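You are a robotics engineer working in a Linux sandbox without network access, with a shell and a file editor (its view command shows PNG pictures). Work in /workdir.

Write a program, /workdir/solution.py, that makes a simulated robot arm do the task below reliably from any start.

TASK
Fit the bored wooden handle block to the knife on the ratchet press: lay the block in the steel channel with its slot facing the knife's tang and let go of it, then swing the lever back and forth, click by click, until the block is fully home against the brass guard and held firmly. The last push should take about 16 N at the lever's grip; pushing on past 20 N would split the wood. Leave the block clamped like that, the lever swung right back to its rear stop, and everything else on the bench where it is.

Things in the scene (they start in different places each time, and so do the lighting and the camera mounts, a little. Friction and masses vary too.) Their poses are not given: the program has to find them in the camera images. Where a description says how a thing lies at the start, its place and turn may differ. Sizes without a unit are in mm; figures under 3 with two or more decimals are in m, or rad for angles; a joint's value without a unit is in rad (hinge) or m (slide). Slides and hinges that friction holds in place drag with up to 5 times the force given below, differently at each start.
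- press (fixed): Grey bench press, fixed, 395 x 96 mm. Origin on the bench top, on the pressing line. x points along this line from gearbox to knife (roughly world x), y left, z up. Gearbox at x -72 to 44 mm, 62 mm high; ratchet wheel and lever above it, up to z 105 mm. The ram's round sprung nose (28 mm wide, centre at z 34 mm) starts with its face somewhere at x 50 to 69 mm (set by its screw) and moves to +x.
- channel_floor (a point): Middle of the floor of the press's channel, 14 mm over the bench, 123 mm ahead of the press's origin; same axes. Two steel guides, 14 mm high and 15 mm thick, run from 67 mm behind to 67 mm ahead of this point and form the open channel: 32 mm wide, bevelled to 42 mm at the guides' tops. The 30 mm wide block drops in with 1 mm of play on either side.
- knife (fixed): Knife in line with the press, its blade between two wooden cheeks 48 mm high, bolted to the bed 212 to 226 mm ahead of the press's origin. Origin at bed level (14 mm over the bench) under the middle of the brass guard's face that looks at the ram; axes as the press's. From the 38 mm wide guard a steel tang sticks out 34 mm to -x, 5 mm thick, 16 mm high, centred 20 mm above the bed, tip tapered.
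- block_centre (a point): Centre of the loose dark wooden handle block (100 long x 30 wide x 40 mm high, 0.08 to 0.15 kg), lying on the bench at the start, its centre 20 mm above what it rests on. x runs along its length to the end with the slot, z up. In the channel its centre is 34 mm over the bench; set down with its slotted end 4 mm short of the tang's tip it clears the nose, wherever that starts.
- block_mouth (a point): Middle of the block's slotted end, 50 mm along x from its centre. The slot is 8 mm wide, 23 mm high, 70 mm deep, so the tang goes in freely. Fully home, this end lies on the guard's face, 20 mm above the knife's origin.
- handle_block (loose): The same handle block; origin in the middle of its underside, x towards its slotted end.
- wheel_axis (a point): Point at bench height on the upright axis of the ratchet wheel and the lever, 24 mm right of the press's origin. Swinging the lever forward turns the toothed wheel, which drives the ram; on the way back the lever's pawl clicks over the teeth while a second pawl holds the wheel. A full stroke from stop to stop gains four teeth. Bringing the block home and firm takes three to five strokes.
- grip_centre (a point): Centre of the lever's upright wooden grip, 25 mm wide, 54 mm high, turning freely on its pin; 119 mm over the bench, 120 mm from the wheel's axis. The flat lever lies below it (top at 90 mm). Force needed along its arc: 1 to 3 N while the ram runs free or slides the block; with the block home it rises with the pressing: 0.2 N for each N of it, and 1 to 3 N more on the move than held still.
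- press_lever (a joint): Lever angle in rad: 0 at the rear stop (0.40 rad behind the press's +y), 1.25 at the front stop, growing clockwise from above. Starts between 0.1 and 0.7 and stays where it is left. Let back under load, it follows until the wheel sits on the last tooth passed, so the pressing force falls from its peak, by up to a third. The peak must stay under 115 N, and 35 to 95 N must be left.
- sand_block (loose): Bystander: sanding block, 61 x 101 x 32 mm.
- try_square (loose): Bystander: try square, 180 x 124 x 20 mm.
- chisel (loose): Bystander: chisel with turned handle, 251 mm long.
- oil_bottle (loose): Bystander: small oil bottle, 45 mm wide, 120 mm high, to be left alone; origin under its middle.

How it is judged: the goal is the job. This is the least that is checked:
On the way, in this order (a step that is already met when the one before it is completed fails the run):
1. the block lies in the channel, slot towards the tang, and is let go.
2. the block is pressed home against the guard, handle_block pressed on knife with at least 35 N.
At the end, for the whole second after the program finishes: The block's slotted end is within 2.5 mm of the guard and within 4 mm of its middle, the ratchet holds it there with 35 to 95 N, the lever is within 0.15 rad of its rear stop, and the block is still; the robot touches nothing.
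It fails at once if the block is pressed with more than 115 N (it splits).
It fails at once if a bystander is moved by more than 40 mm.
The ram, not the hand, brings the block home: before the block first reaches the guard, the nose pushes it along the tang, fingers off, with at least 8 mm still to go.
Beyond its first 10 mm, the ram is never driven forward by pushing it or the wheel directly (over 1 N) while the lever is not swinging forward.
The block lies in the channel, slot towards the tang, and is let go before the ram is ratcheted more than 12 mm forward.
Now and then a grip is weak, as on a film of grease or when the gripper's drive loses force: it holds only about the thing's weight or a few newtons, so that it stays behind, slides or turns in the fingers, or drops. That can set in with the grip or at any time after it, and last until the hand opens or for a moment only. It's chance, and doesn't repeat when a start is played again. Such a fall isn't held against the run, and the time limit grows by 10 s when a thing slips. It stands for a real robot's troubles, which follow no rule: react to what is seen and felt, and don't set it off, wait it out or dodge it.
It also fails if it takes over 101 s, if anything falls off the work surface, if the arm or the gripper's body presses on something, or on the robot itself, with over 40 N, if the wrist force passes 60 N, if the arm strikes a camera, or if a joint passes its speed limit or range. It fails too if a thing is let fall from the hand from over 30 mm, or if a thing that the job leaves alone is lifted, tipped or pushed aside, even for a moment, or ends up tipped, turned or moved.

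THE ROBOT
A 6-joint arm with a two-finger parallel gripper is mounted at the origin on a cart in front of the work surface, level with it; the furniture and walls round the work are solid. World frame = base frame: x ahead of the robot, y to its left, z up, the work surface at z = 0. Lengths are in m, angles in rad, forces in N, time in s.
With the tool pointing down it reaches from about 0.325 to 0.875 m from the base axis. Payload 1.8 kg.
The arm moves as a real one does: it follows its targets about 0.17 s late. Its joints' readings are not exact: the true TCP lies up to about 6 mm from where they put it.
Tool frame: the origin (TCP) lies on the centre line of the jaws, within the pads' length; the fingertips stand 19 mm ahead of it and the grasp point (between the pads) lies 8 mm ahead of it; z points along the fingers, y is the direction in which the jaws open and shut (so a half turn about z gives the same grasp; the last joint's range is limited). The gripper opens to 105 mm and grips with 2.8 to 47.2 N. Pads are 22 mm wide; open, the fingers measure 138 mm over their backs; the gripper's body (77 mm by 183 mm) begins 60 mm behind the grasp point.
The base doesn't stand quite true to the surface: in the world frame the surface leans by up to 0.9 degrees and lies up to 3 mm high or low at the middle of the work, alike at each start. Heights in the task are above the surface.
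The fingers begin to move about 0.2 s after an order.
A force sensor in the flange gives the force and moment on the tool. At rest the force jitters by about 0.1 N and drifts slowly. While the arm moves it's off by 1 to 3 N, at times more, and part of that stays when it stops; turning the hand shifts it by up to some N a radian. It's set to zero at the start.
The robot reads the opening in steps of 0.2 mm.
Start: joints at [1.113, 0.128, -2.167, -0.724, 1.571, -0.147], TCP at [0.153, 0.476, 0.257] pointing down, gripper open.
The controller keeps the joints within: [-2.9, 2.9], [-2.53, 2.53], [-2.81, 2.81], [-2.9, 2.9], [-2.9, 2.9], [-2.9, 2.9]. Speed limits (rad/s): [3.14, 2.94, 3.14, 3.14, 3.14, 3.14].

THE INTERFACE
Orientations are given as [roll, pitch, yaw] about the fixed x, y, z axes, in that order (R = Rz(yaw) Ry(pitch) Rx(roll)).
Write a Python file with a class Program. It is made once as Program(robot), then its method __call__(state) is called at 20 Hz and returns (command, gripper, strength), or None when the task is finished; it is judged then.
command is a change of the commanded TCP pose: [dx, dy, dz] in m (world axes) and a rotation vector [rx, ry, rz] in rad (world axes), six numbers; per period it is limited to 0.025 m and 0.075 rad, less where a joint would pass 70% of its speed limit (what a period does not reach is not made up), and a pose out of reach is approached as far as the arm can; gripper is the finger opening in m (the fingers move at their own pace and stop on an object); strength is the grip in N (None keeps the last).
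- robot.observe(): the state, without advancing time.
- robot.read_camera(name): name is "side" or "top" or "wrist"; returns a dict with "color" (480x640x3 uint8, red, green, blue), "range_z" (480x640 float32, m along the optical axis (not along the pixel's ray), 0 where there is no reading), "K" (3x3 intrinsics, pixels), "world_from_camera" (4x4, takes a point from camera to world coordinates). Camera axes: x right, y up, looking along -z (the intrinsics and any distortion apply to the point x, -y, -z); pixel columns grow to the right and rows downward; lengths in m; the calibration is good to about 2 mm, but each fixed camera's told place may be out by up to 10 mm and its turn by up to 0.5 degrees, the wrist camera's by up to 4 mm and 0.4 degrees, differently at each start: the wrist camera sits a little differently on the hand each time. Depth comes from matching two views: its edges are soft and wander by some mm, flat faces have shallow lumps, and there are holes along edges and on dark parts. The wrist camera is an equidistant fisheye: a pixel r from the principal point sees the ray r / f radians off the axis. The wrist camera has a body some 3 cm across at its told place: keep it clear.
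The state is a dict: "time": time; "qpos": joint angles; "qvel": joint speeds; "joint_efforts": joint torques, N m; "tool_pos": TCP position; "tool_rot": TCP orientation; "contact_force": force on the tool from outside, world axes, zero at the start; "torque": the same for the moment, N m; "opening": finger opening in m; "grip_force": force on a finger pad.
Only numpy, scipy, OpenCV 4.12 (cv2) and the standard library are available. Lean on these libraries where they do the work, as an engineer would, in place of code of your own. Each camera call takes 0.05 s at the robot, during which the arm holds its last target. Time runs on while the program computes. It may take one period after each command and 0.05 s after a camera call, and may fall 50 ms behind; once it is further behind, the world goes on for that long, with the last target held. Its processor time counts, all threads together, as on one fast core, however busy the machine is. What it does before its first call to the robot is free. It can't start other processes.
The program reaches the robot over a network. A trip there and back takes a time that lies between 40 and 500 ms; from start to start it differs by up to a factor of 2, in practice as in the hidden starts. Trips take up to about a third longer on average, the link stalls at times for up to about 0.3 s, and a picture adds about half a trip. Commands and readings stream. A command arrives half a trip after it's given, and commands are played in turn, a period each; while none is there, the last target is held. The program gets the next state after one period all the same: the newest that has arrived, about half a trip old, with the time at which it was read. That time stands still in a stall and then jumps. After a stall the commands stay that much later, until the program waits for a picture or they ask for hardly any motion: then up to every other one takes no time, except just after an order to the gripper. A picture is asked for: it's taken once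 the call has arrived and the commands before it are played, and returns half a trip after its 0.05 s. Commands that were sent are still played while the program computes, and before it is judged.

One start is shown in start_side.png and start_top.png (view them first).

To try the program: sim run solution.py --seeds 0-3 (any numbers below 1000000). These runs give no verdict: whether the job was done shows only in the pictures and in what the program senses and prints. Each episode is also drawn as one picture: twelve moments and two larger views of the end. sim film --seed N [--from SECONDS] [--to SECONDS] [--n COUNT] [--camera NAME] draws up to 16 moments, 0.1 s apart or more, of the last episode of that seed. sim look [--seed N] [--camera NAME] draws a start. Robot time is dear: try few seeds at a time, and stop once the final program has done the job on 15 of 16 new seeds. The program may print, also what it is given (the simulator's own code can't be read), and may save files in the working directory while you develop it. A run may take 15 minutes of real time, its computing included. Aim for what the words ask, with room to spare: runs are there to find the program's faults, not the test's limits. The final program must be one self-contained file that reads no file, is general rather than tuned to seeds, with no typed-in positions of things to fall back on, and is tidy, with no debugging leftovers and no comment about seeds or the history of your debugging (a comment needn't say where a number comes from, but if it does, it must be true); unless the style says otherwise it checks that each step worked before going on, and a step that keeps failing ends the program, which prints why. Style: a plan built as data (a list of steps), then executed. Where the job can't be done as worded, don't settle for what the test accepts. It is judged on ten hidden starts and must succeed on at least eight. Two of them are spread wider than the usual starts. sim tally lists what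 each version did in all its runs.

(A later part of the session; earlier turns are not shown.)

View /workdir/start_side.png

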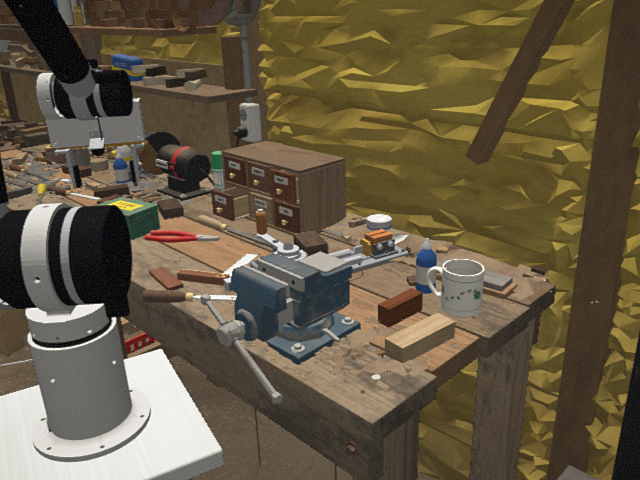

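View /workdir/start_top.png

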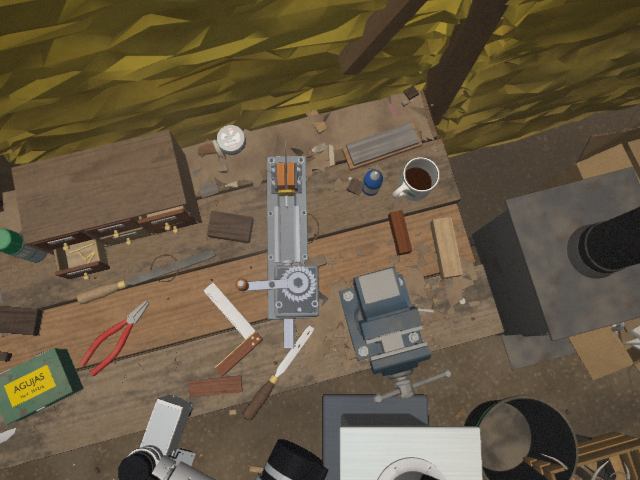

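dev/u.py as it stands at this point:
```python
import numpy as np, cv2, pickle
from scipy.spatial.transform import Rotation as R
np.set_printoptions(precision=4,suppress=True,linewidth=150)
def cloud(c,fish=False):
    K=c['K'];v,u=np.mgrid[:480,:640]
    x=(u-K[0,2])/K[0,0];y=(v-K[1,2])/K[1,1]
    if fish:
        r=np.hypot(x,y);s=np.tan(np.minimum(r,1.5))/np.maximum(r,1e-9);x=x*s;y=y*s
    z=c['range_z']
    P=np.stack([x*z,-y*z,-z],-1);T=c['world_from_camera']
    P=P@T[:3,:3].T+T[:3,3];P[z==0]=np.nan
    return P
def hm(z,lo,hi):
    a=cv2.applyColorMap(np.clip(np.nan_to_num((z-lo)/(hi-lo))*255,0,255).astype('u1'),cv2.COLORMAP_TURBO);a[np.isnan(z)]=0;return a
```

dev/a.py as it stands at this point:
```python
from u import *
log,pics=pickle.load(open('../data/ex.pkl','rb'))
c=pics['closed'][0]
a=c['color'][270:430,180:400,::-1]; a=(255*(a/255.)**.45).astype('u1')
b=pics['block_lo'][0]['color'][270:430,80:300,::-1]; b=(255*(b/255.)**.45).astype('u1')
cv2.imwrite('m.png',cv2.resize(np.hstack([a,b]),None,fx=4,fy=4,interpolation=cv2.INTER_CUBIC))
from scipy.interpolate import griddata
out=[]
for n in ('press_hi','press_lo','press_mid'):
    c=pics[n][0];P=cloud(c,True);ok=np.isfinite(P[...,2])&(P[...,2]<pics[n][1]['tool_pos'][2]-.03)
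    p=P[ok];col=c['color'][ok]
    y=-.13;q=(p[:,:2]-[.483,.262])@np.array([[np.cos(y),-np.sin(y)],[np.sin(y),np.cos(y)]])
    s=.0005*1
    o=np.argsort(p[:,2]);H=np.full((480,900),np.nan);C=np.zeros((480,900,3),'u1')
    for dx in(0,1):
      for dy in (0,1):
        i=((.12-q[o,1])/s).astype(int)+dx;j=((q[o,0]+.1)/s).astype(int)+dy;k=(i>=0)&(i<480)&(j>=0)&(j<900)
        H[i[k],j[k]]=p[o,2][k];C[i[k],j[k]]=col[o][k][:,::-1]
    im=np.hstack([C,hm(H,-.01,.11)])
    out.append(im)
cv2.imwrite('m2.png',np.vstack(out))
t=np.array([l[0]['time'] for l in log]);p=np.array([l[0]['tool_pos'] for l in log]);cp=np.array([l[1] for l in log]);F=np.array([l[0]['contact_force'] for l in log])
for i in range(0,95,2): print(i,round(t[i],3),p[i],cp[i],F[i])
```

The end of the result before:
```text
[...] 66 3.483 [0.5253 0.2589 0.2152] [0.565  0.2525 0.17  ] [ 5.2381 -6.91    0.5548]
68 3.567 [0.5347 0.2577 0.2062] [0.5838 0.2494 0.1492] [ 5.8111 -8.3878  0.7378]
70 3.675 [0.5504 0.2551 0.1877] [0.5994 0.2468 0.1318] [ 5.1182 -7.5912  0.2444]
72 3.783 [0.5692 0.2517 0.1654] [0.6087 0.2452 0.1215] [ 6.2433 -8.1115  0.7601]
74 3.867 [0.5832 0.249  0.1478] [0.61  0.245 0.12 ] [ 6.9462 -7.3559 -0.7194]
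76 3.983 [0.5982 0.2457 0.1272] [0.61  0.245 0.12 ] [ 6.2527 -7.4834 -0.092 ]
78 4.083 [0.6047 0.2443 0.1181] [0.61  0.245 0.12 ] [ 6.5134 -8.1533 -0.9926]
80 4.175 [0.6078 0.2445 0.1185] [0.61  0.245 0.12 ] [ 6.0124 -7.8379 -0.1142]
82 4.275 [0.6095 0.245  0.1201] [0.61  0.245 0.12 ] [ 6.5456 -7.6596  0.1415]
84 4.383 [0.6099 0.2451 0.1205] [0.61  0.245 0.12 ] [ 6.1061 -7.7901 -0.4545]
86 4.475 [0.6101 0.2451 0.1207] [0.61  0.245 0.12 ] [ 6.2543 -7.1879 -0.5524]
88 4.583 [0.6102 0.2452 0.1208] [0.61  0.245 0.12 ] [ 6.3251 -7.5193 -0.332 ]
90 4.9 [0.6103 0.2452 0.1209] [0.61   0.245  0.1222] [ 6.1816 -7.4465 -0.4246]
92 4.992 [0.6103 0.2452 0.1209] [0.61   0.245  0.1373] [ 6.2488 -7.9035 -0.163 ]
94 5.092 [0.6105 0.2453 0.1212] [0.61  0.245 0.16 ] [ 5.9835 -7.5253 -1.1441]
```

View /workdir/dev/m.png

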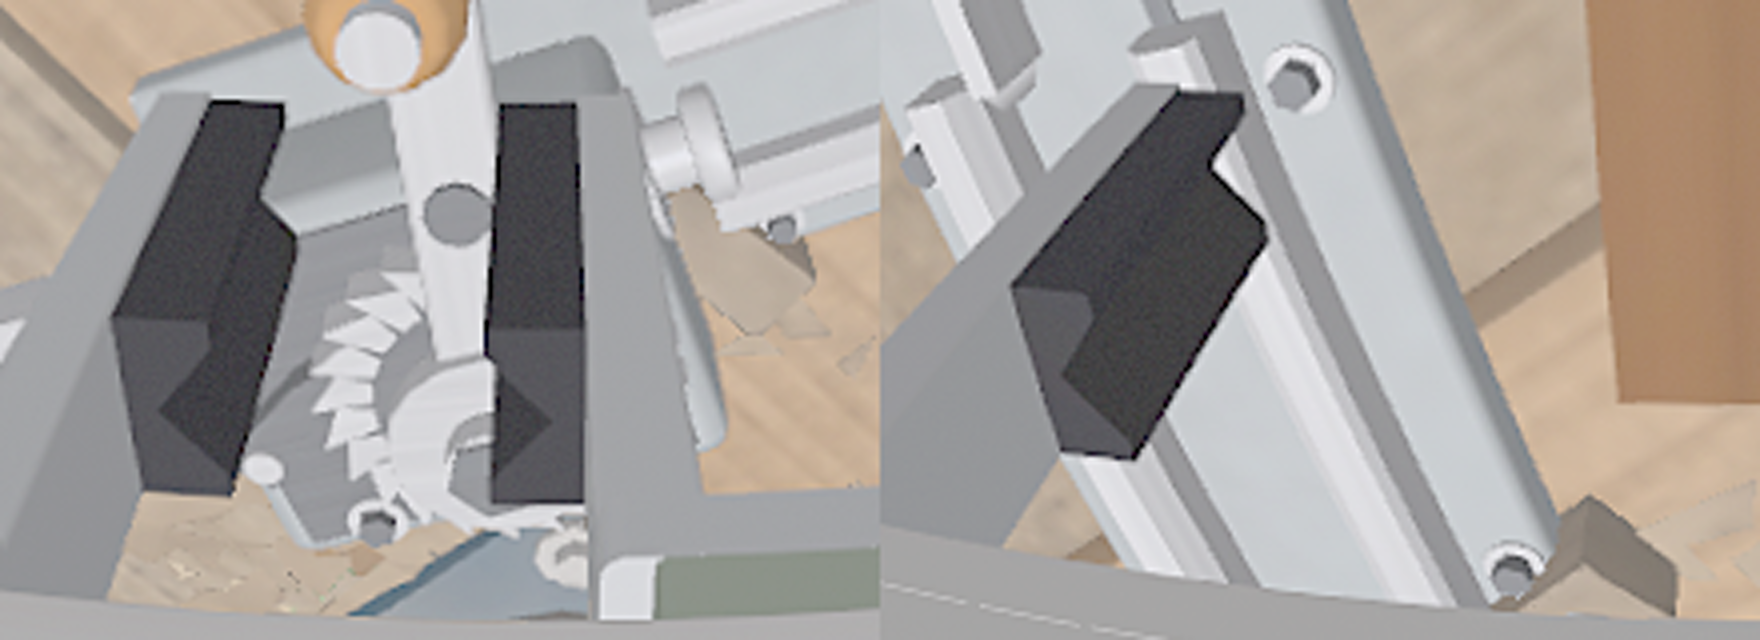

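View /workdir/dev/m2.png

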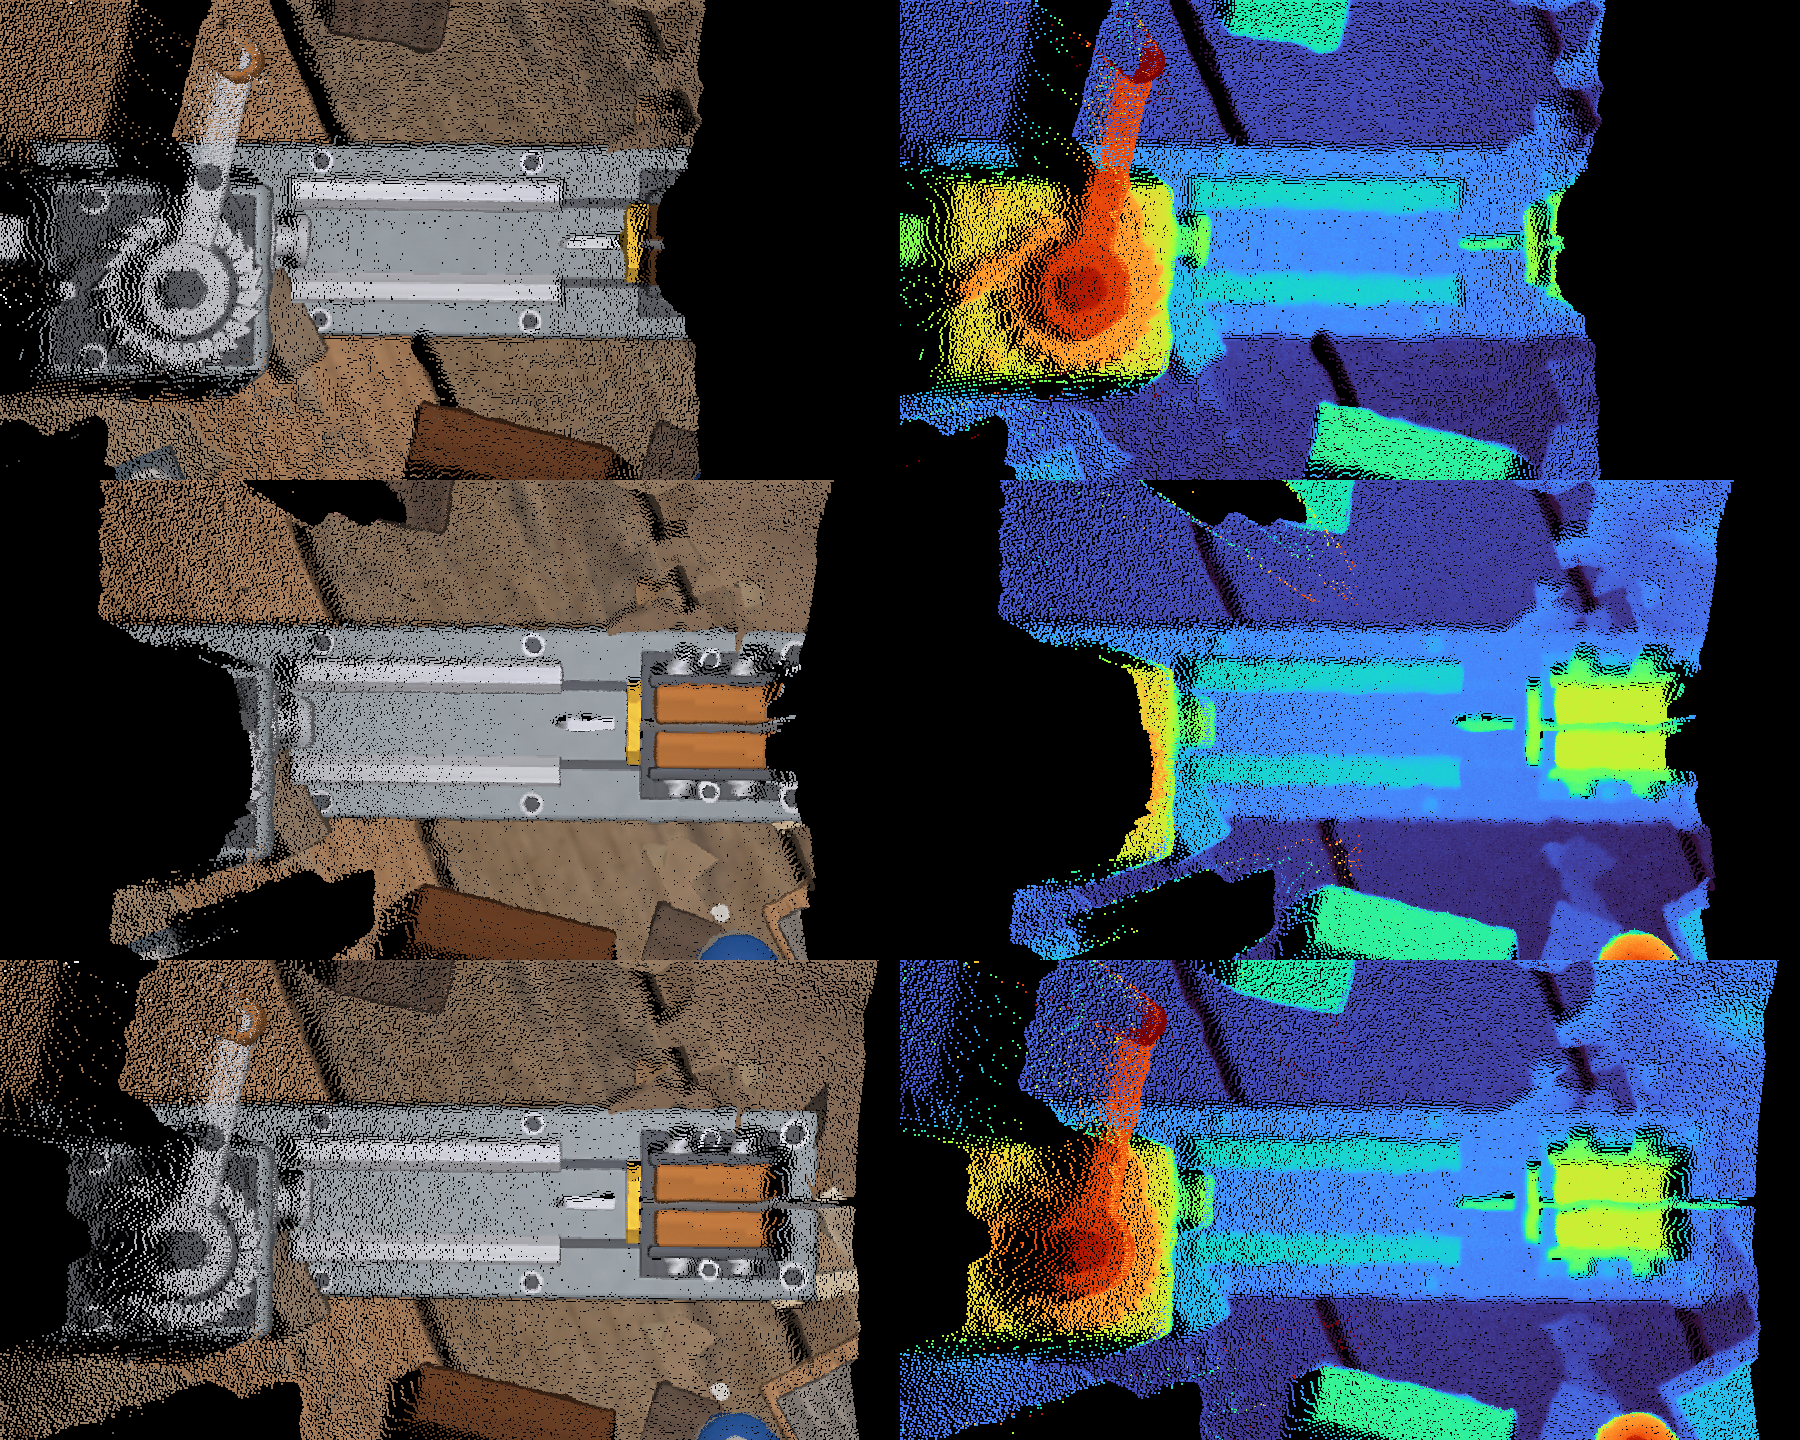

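```bash
cd /workdir; for s in $(seq 1 16); do sim look --seed $s --camera side; done >/dev/null; cd dev; cat > a.py <<'E'
from u import *
ims=[cv2.resize(cv2.imread(f'../pics/look_{i}.png')[235:345,340:470],None,fx=3.5,fy=3.5,interpolation=cv2.INTER_CUBIC) for i in range(8,24)]
a=np.vstack([np.hstack(ims[i:i+4]) for i in range(0,16,4)]);cv2.imwrite('m.png',(255*(a/255.)**.6).astype('u1'))
log,pics=pickle.load(open('../data/ex.pkl','rb'))
out=[]
for n,(c,s) in pics.items():
    T=np.eye(4);T[:3,:3]=R.from_euler('xyz',s['tool_rot']).as_matrix();T[:3,3]=s['tool_pos']
    X=np.linalg.inv(T)@c['world_from_camera'];print(n,X[:3,3],R.from_matrix(X[:3,:3]).as_rotvec(),s['opening'])
    if n in('press_hi','press_mid','closed'):
        P=cloud(dict(c,world_from_camera=X),True);ok=np.isfinite(P[...,2])&(P[...,2]<.035)&(P[...,2]>-.06)
        p=P[ok];col=(255*(c['color'][ok][:,::-1]/255.)**.5)
        row=[]
        for a,b,w in((1,2,800),(0,2,400),(1,0,600)):
            im=np.full((480,w,3),(255,200,200),'u1');j=(p[:,a]/.0002+w/2).astype(int);i=(p[:,b]/.0002+300).astype(int);k=(i>=0)&(i<480)&(j>=0)&(j<w)
            im[300]=0;im[:,w//2]=0;im[395]=(0,0,255) if b==2 else im[395]
            if a==0: im[:,255]=(0,0,255)
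            im[i[k],j[k]]=col[k];row.append(im)
        out.append(np.hstack(row))
cv2.imwrite('m2.png',np.vstack(out))
E
python3 a.py
```

View /workdir/dev/m.png

View /workdir/dev/m2.png

```text
press_hi [ 0.0844  0.0207 -0.1352] [2.0551 2.0547 0.3206] 0.104922
press_lo [ 0.0843  0.0207 -0.1351] [2.055  2.0546 0.3207] 0.104922
press_mid [ 0.0844  0.0206 -0.1341] [2.054  2.0538 0.3213] 0.104922
block_hi [ 0.0844  0.0207 -0.1352] [2.0551 2.0547 0.3206] 0.104922
block_lo [ 0.0844  0.0206 -0.1352] [2.0551 2.0547 0.3206] 0.104922
block_back [ 0.0844  0.0207 -0.1352] [2.055  2.0547 0.3207] 0.104922
grip [ 0.0843  0.0207 -0.1352] [2.055  2.0546 0.3205] 0.104922
closed [ 0.0844  0.0207 -0.1352] [2.055  2.0547 0.3206] 0.024924
```

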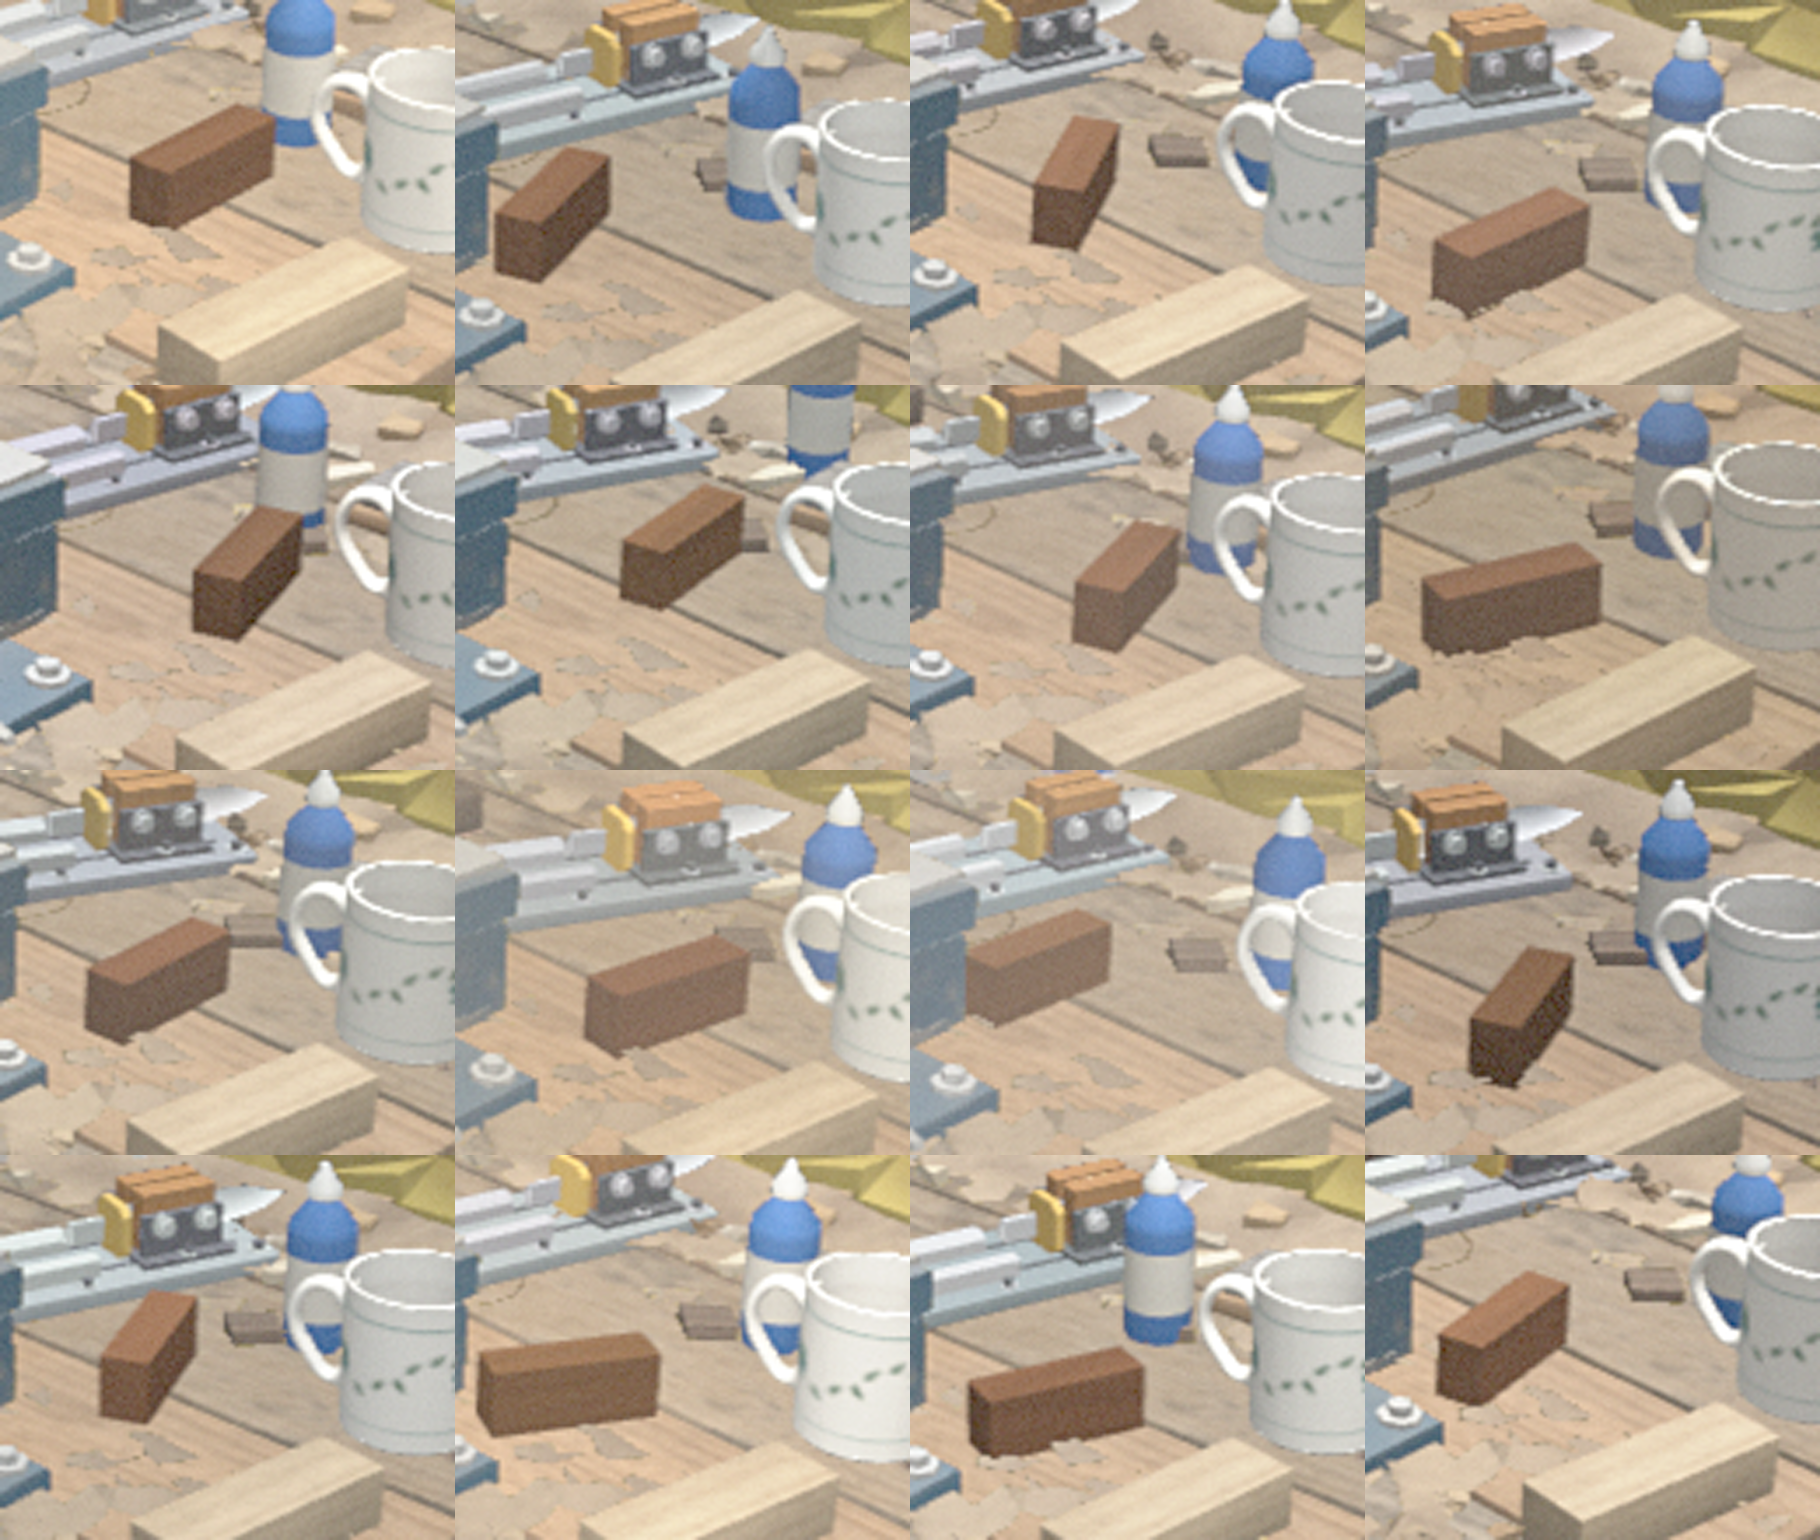

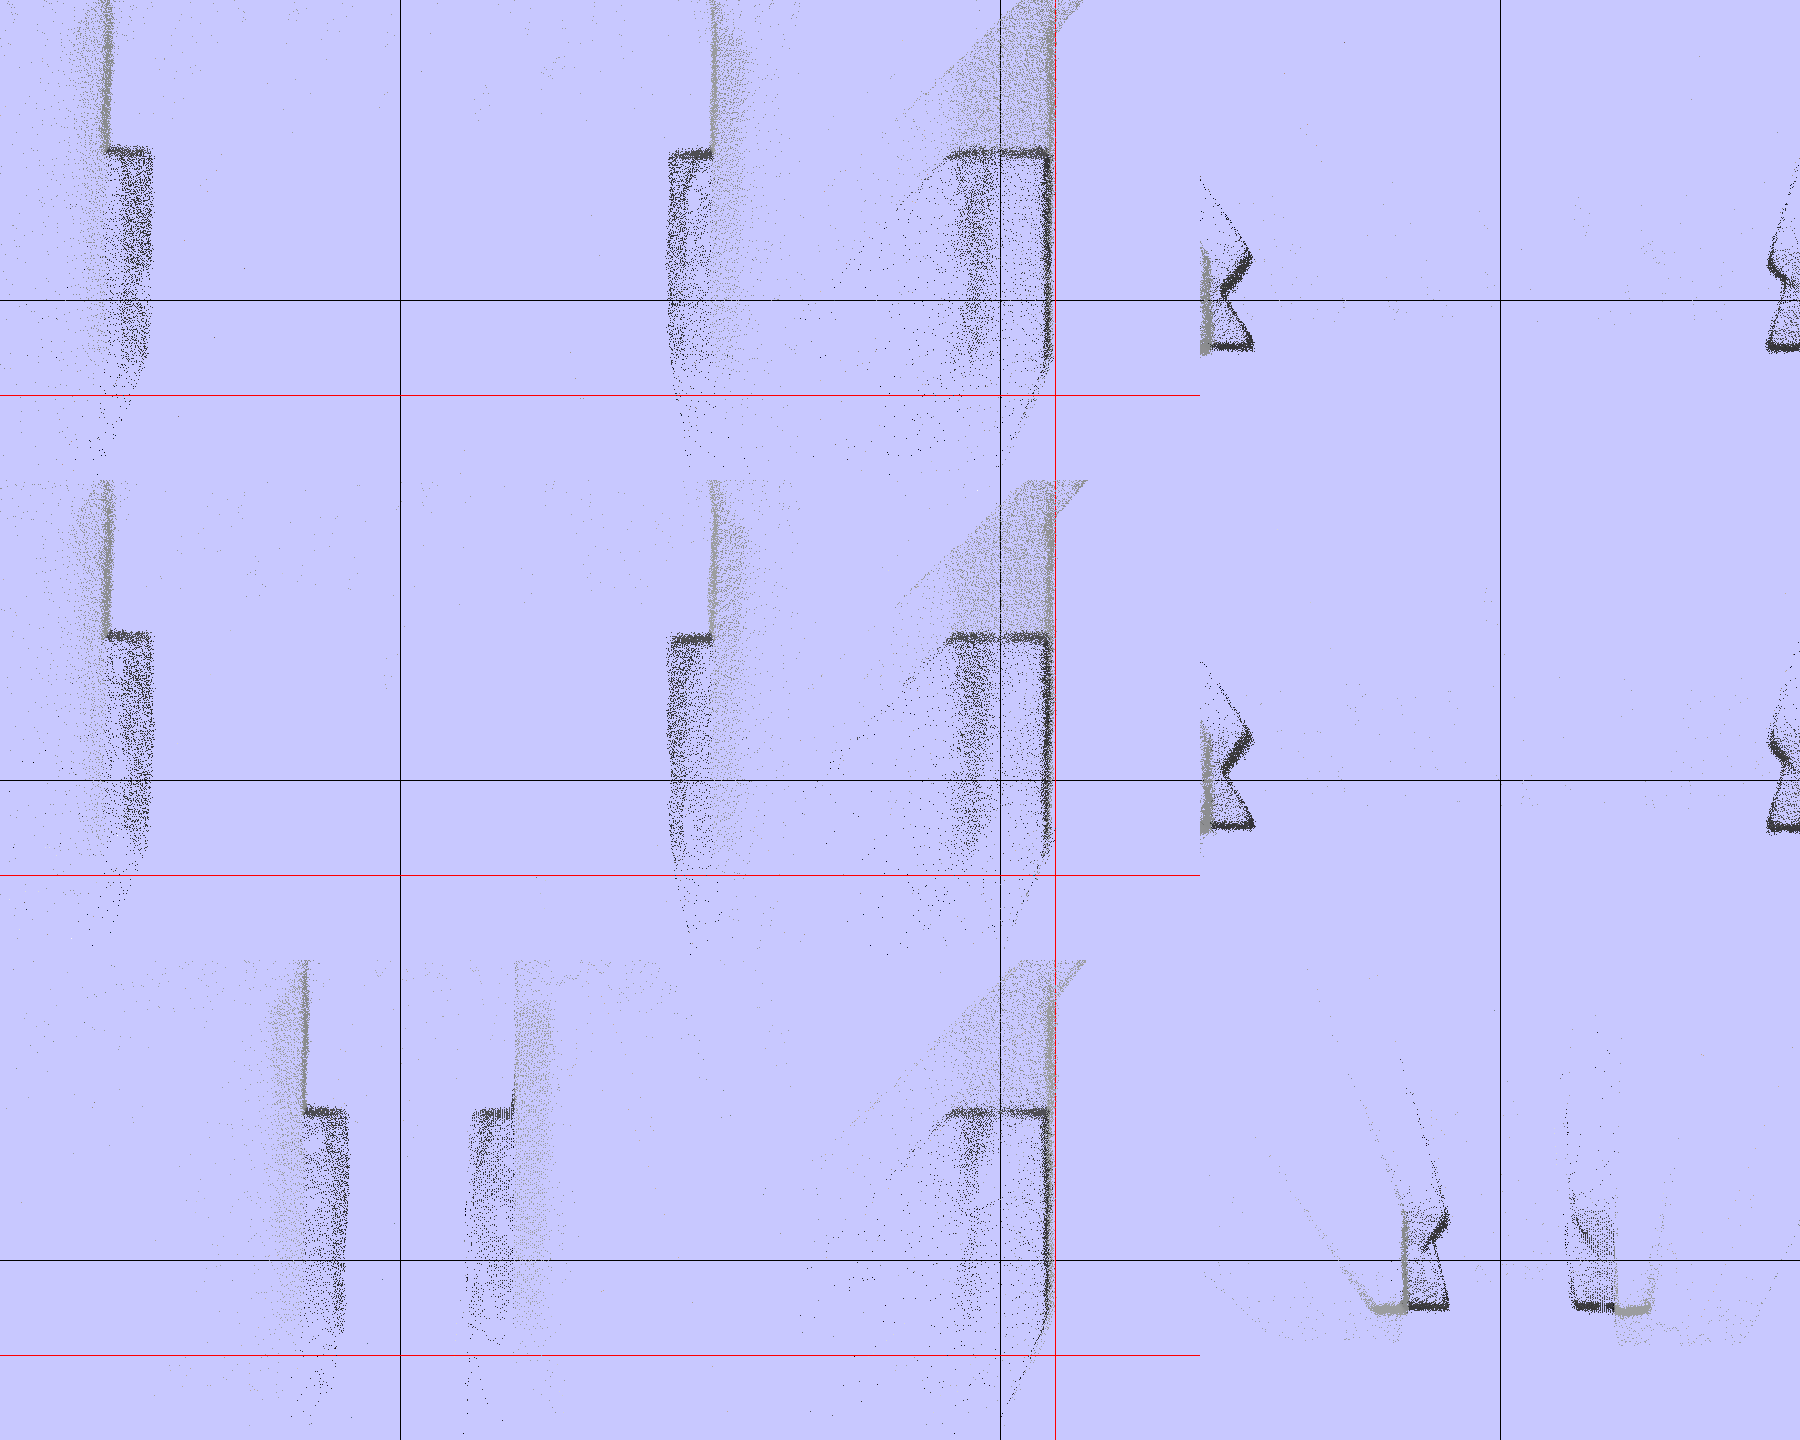

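```bash
cd /workdir; for s in $(seq 7 18); do sim look --seed $s --camera top; done >/dev/null; cd dev; cat > a.py <<'E'
from u import *
log,pics=pickle.load(open('../data/ex.pkl','rb'))
def mask(rgb):
    h=cv2.cvtColor(cv2.GaussianBlur(rgb,(3,3),0),cv2.COLOR_RGB2HSV)
    return h
ims=[]
for i in range(24,36):
    b=cv2.imread(f'../pics/look_{i}.png')[130:290,260:470];h=mask(b[...,::-1].copy())
    s=cv2.applyColorMap(h[...,1],cv2.COLORMAP_TURBO);s[(h[...,0]>22)&(h[...,0]<175)]=0
    ims.append(np.hstack([b,s]))
a=np.vstack([np.hstack(ims[i:i+3]) for i in range(0,12,3)]);cv2.imwrite('m.png',cv2.resize(a,None,fx=1.5,fy=1.5))
c=pics['block_lo'][0];h=mask(c['color'])
for n,(x,y) in dict(top=(285,280),end=(270,203),slot=(286,202),plank=(360,290),grey=(330,180),cheek=(50,185),guard=(80,250),wood=(570,230)).items(): print(n,c['color'][y,x],h[y,x])
for n in ('press_hi','press_mid'):
    P=cloud(pics[n][0],True);p=P[np.isfinite(P[...,2])];y=-.13
    q=np.c_[(p[:,:2]-[.483,.262])@np.array([[np.cos(y),-np.sin(y)],[np.sin(y),np.cos(y)]])+[.01,.001],p[:,2]]*1000
    q=q[q[:,2]<160]
    row=[]
    for sel,a,off in((abs(q[:,1])<1.5,0,80),(abs(q[:,1]+24)<2,0,80),(abs(q[:,1]-10)<2,0,80)):
        im=np.full((480,1700,3),255,'u1');im[::40]=220;im[:,::40]=220;im[:,320]=0
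        j=((q[sel,a]+off)*4).astype(int);i=(440-q[sel,2]*4).astype(int);k=(i>=0)&(i<480)&(j>=0)&(j<1700);im[i[k],j[k]]=0;row.append(im)
    if n=='press_hi': A=row
    else: cv2.imwrite('m2.png',np.vstack([np.minimum(a,b|np.array([255,0,0],'u1')) for a,b in zip(A,row)]))
    s=(q[:,0]>90)&(q[:,0]<150)
    print([ (yy,round(float(np.median(q[s&(abs(q[:,1]-yy)<.7),2])),1)) for yy in range(-56,57,2)])
E
python3 a.py
```

View /workdir/dev/m.png

View /workdir/dev/m2.png

```text
top [106  64  36] [ 12 168 106]
end [44 26 18] [ 11 156  44]
slot [110  65  36] [ 12 170 111]
plank [147 110  80] [ 13 114 147]
grey [140 116  92] [ 15  87 140]
cheek [196 124  65] [ 14 172 184]
guard [228 180  61] [ 21 186 227]
wood [141 115  94] [ 14  85 135]
[(-56, -3.0), (-54, -3.1), (-52, -3.0), (-50, -2.1), (-48, 3.0), (-46, 7.5), (-44, 10.9), (-42, 11.6), (-40, 11.4), (-38, 11.5), (-36, 11.4), (-34, 11.7), (-32, 14.2), (-30, 20.6), (-28, 24.6), (-26, 25.2), (-24, 25.4), (-22, 25.3), (-20, 24.6), (-18, 23.1), (-16, 20.3), (-14, 13.5), (-12, 11.7), (-10, 11.8), (-8, 11.9), (-6, 12.0), (-4, 11.9), (-2, 11.8), (0, 11.9), (2, 11.7), (4, 11.8), (6, 12.0), (8, 12.1), (10, 12.1), (12, 12.3), (14, 12.5), (16, 15.4), (18, 22.4), (20, 24.8), (22, 25.8), (24, 26.3), (26, 26.2), (28, 25.9), (30, 23.8), (32, 19.1), (34, 14.0), (36, 12.4), (38, 12.5), (40, 12.6), (42, 12.4), (44, 12.4), (46, 10.8), (48, 6.5), (50, 1.7), (52, -0.5), (54, -1.2), (56, -1.2)]
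[(-56, -3.5), (-54, -3.1), (-52, -3.4), (-50, -2.6), (-48, 0.7), (-46, 7.4), (-44, 10.6), (-42, 11.5), (-40, 11.3), (-38, 11.3), (-36, 11.3), (-34, 11.7), (-32, 13.9), (-30, 21.6), (-28, 24.9), (-26, 25.2), (-24, 25.1), (-22, 25.2), (-20, 24.1), (-18, 22.4), (-16, 18.5), (-14, 13.4), (-12, 11.7), (-10, 11.6), (-8, 11.6), (-6, 11.7), (-4, 11.8), (-2, 11.7), (0, 11.7), (2, 11.6), (4, 11.8), (6, 12.0), (8, 11.7), (10, 11.9), (12, 12.0), (14, 12.4), (16, 17.5), (18, 22.8), (20, 24.8), (22, 26.0), (24, 26.1), (26, 26.2), (28, 25.7), (30, 23.6), (32, 19.0), (34, 14.8), (36, 12.7), (38, 12.5), (40, 12.7), (42, 12.7), (44, 12.5), (46, 10.9), (48, 6.7), (50, 2.1), (52, -0.4), (54, -1.2), (56, -1.0)]
```

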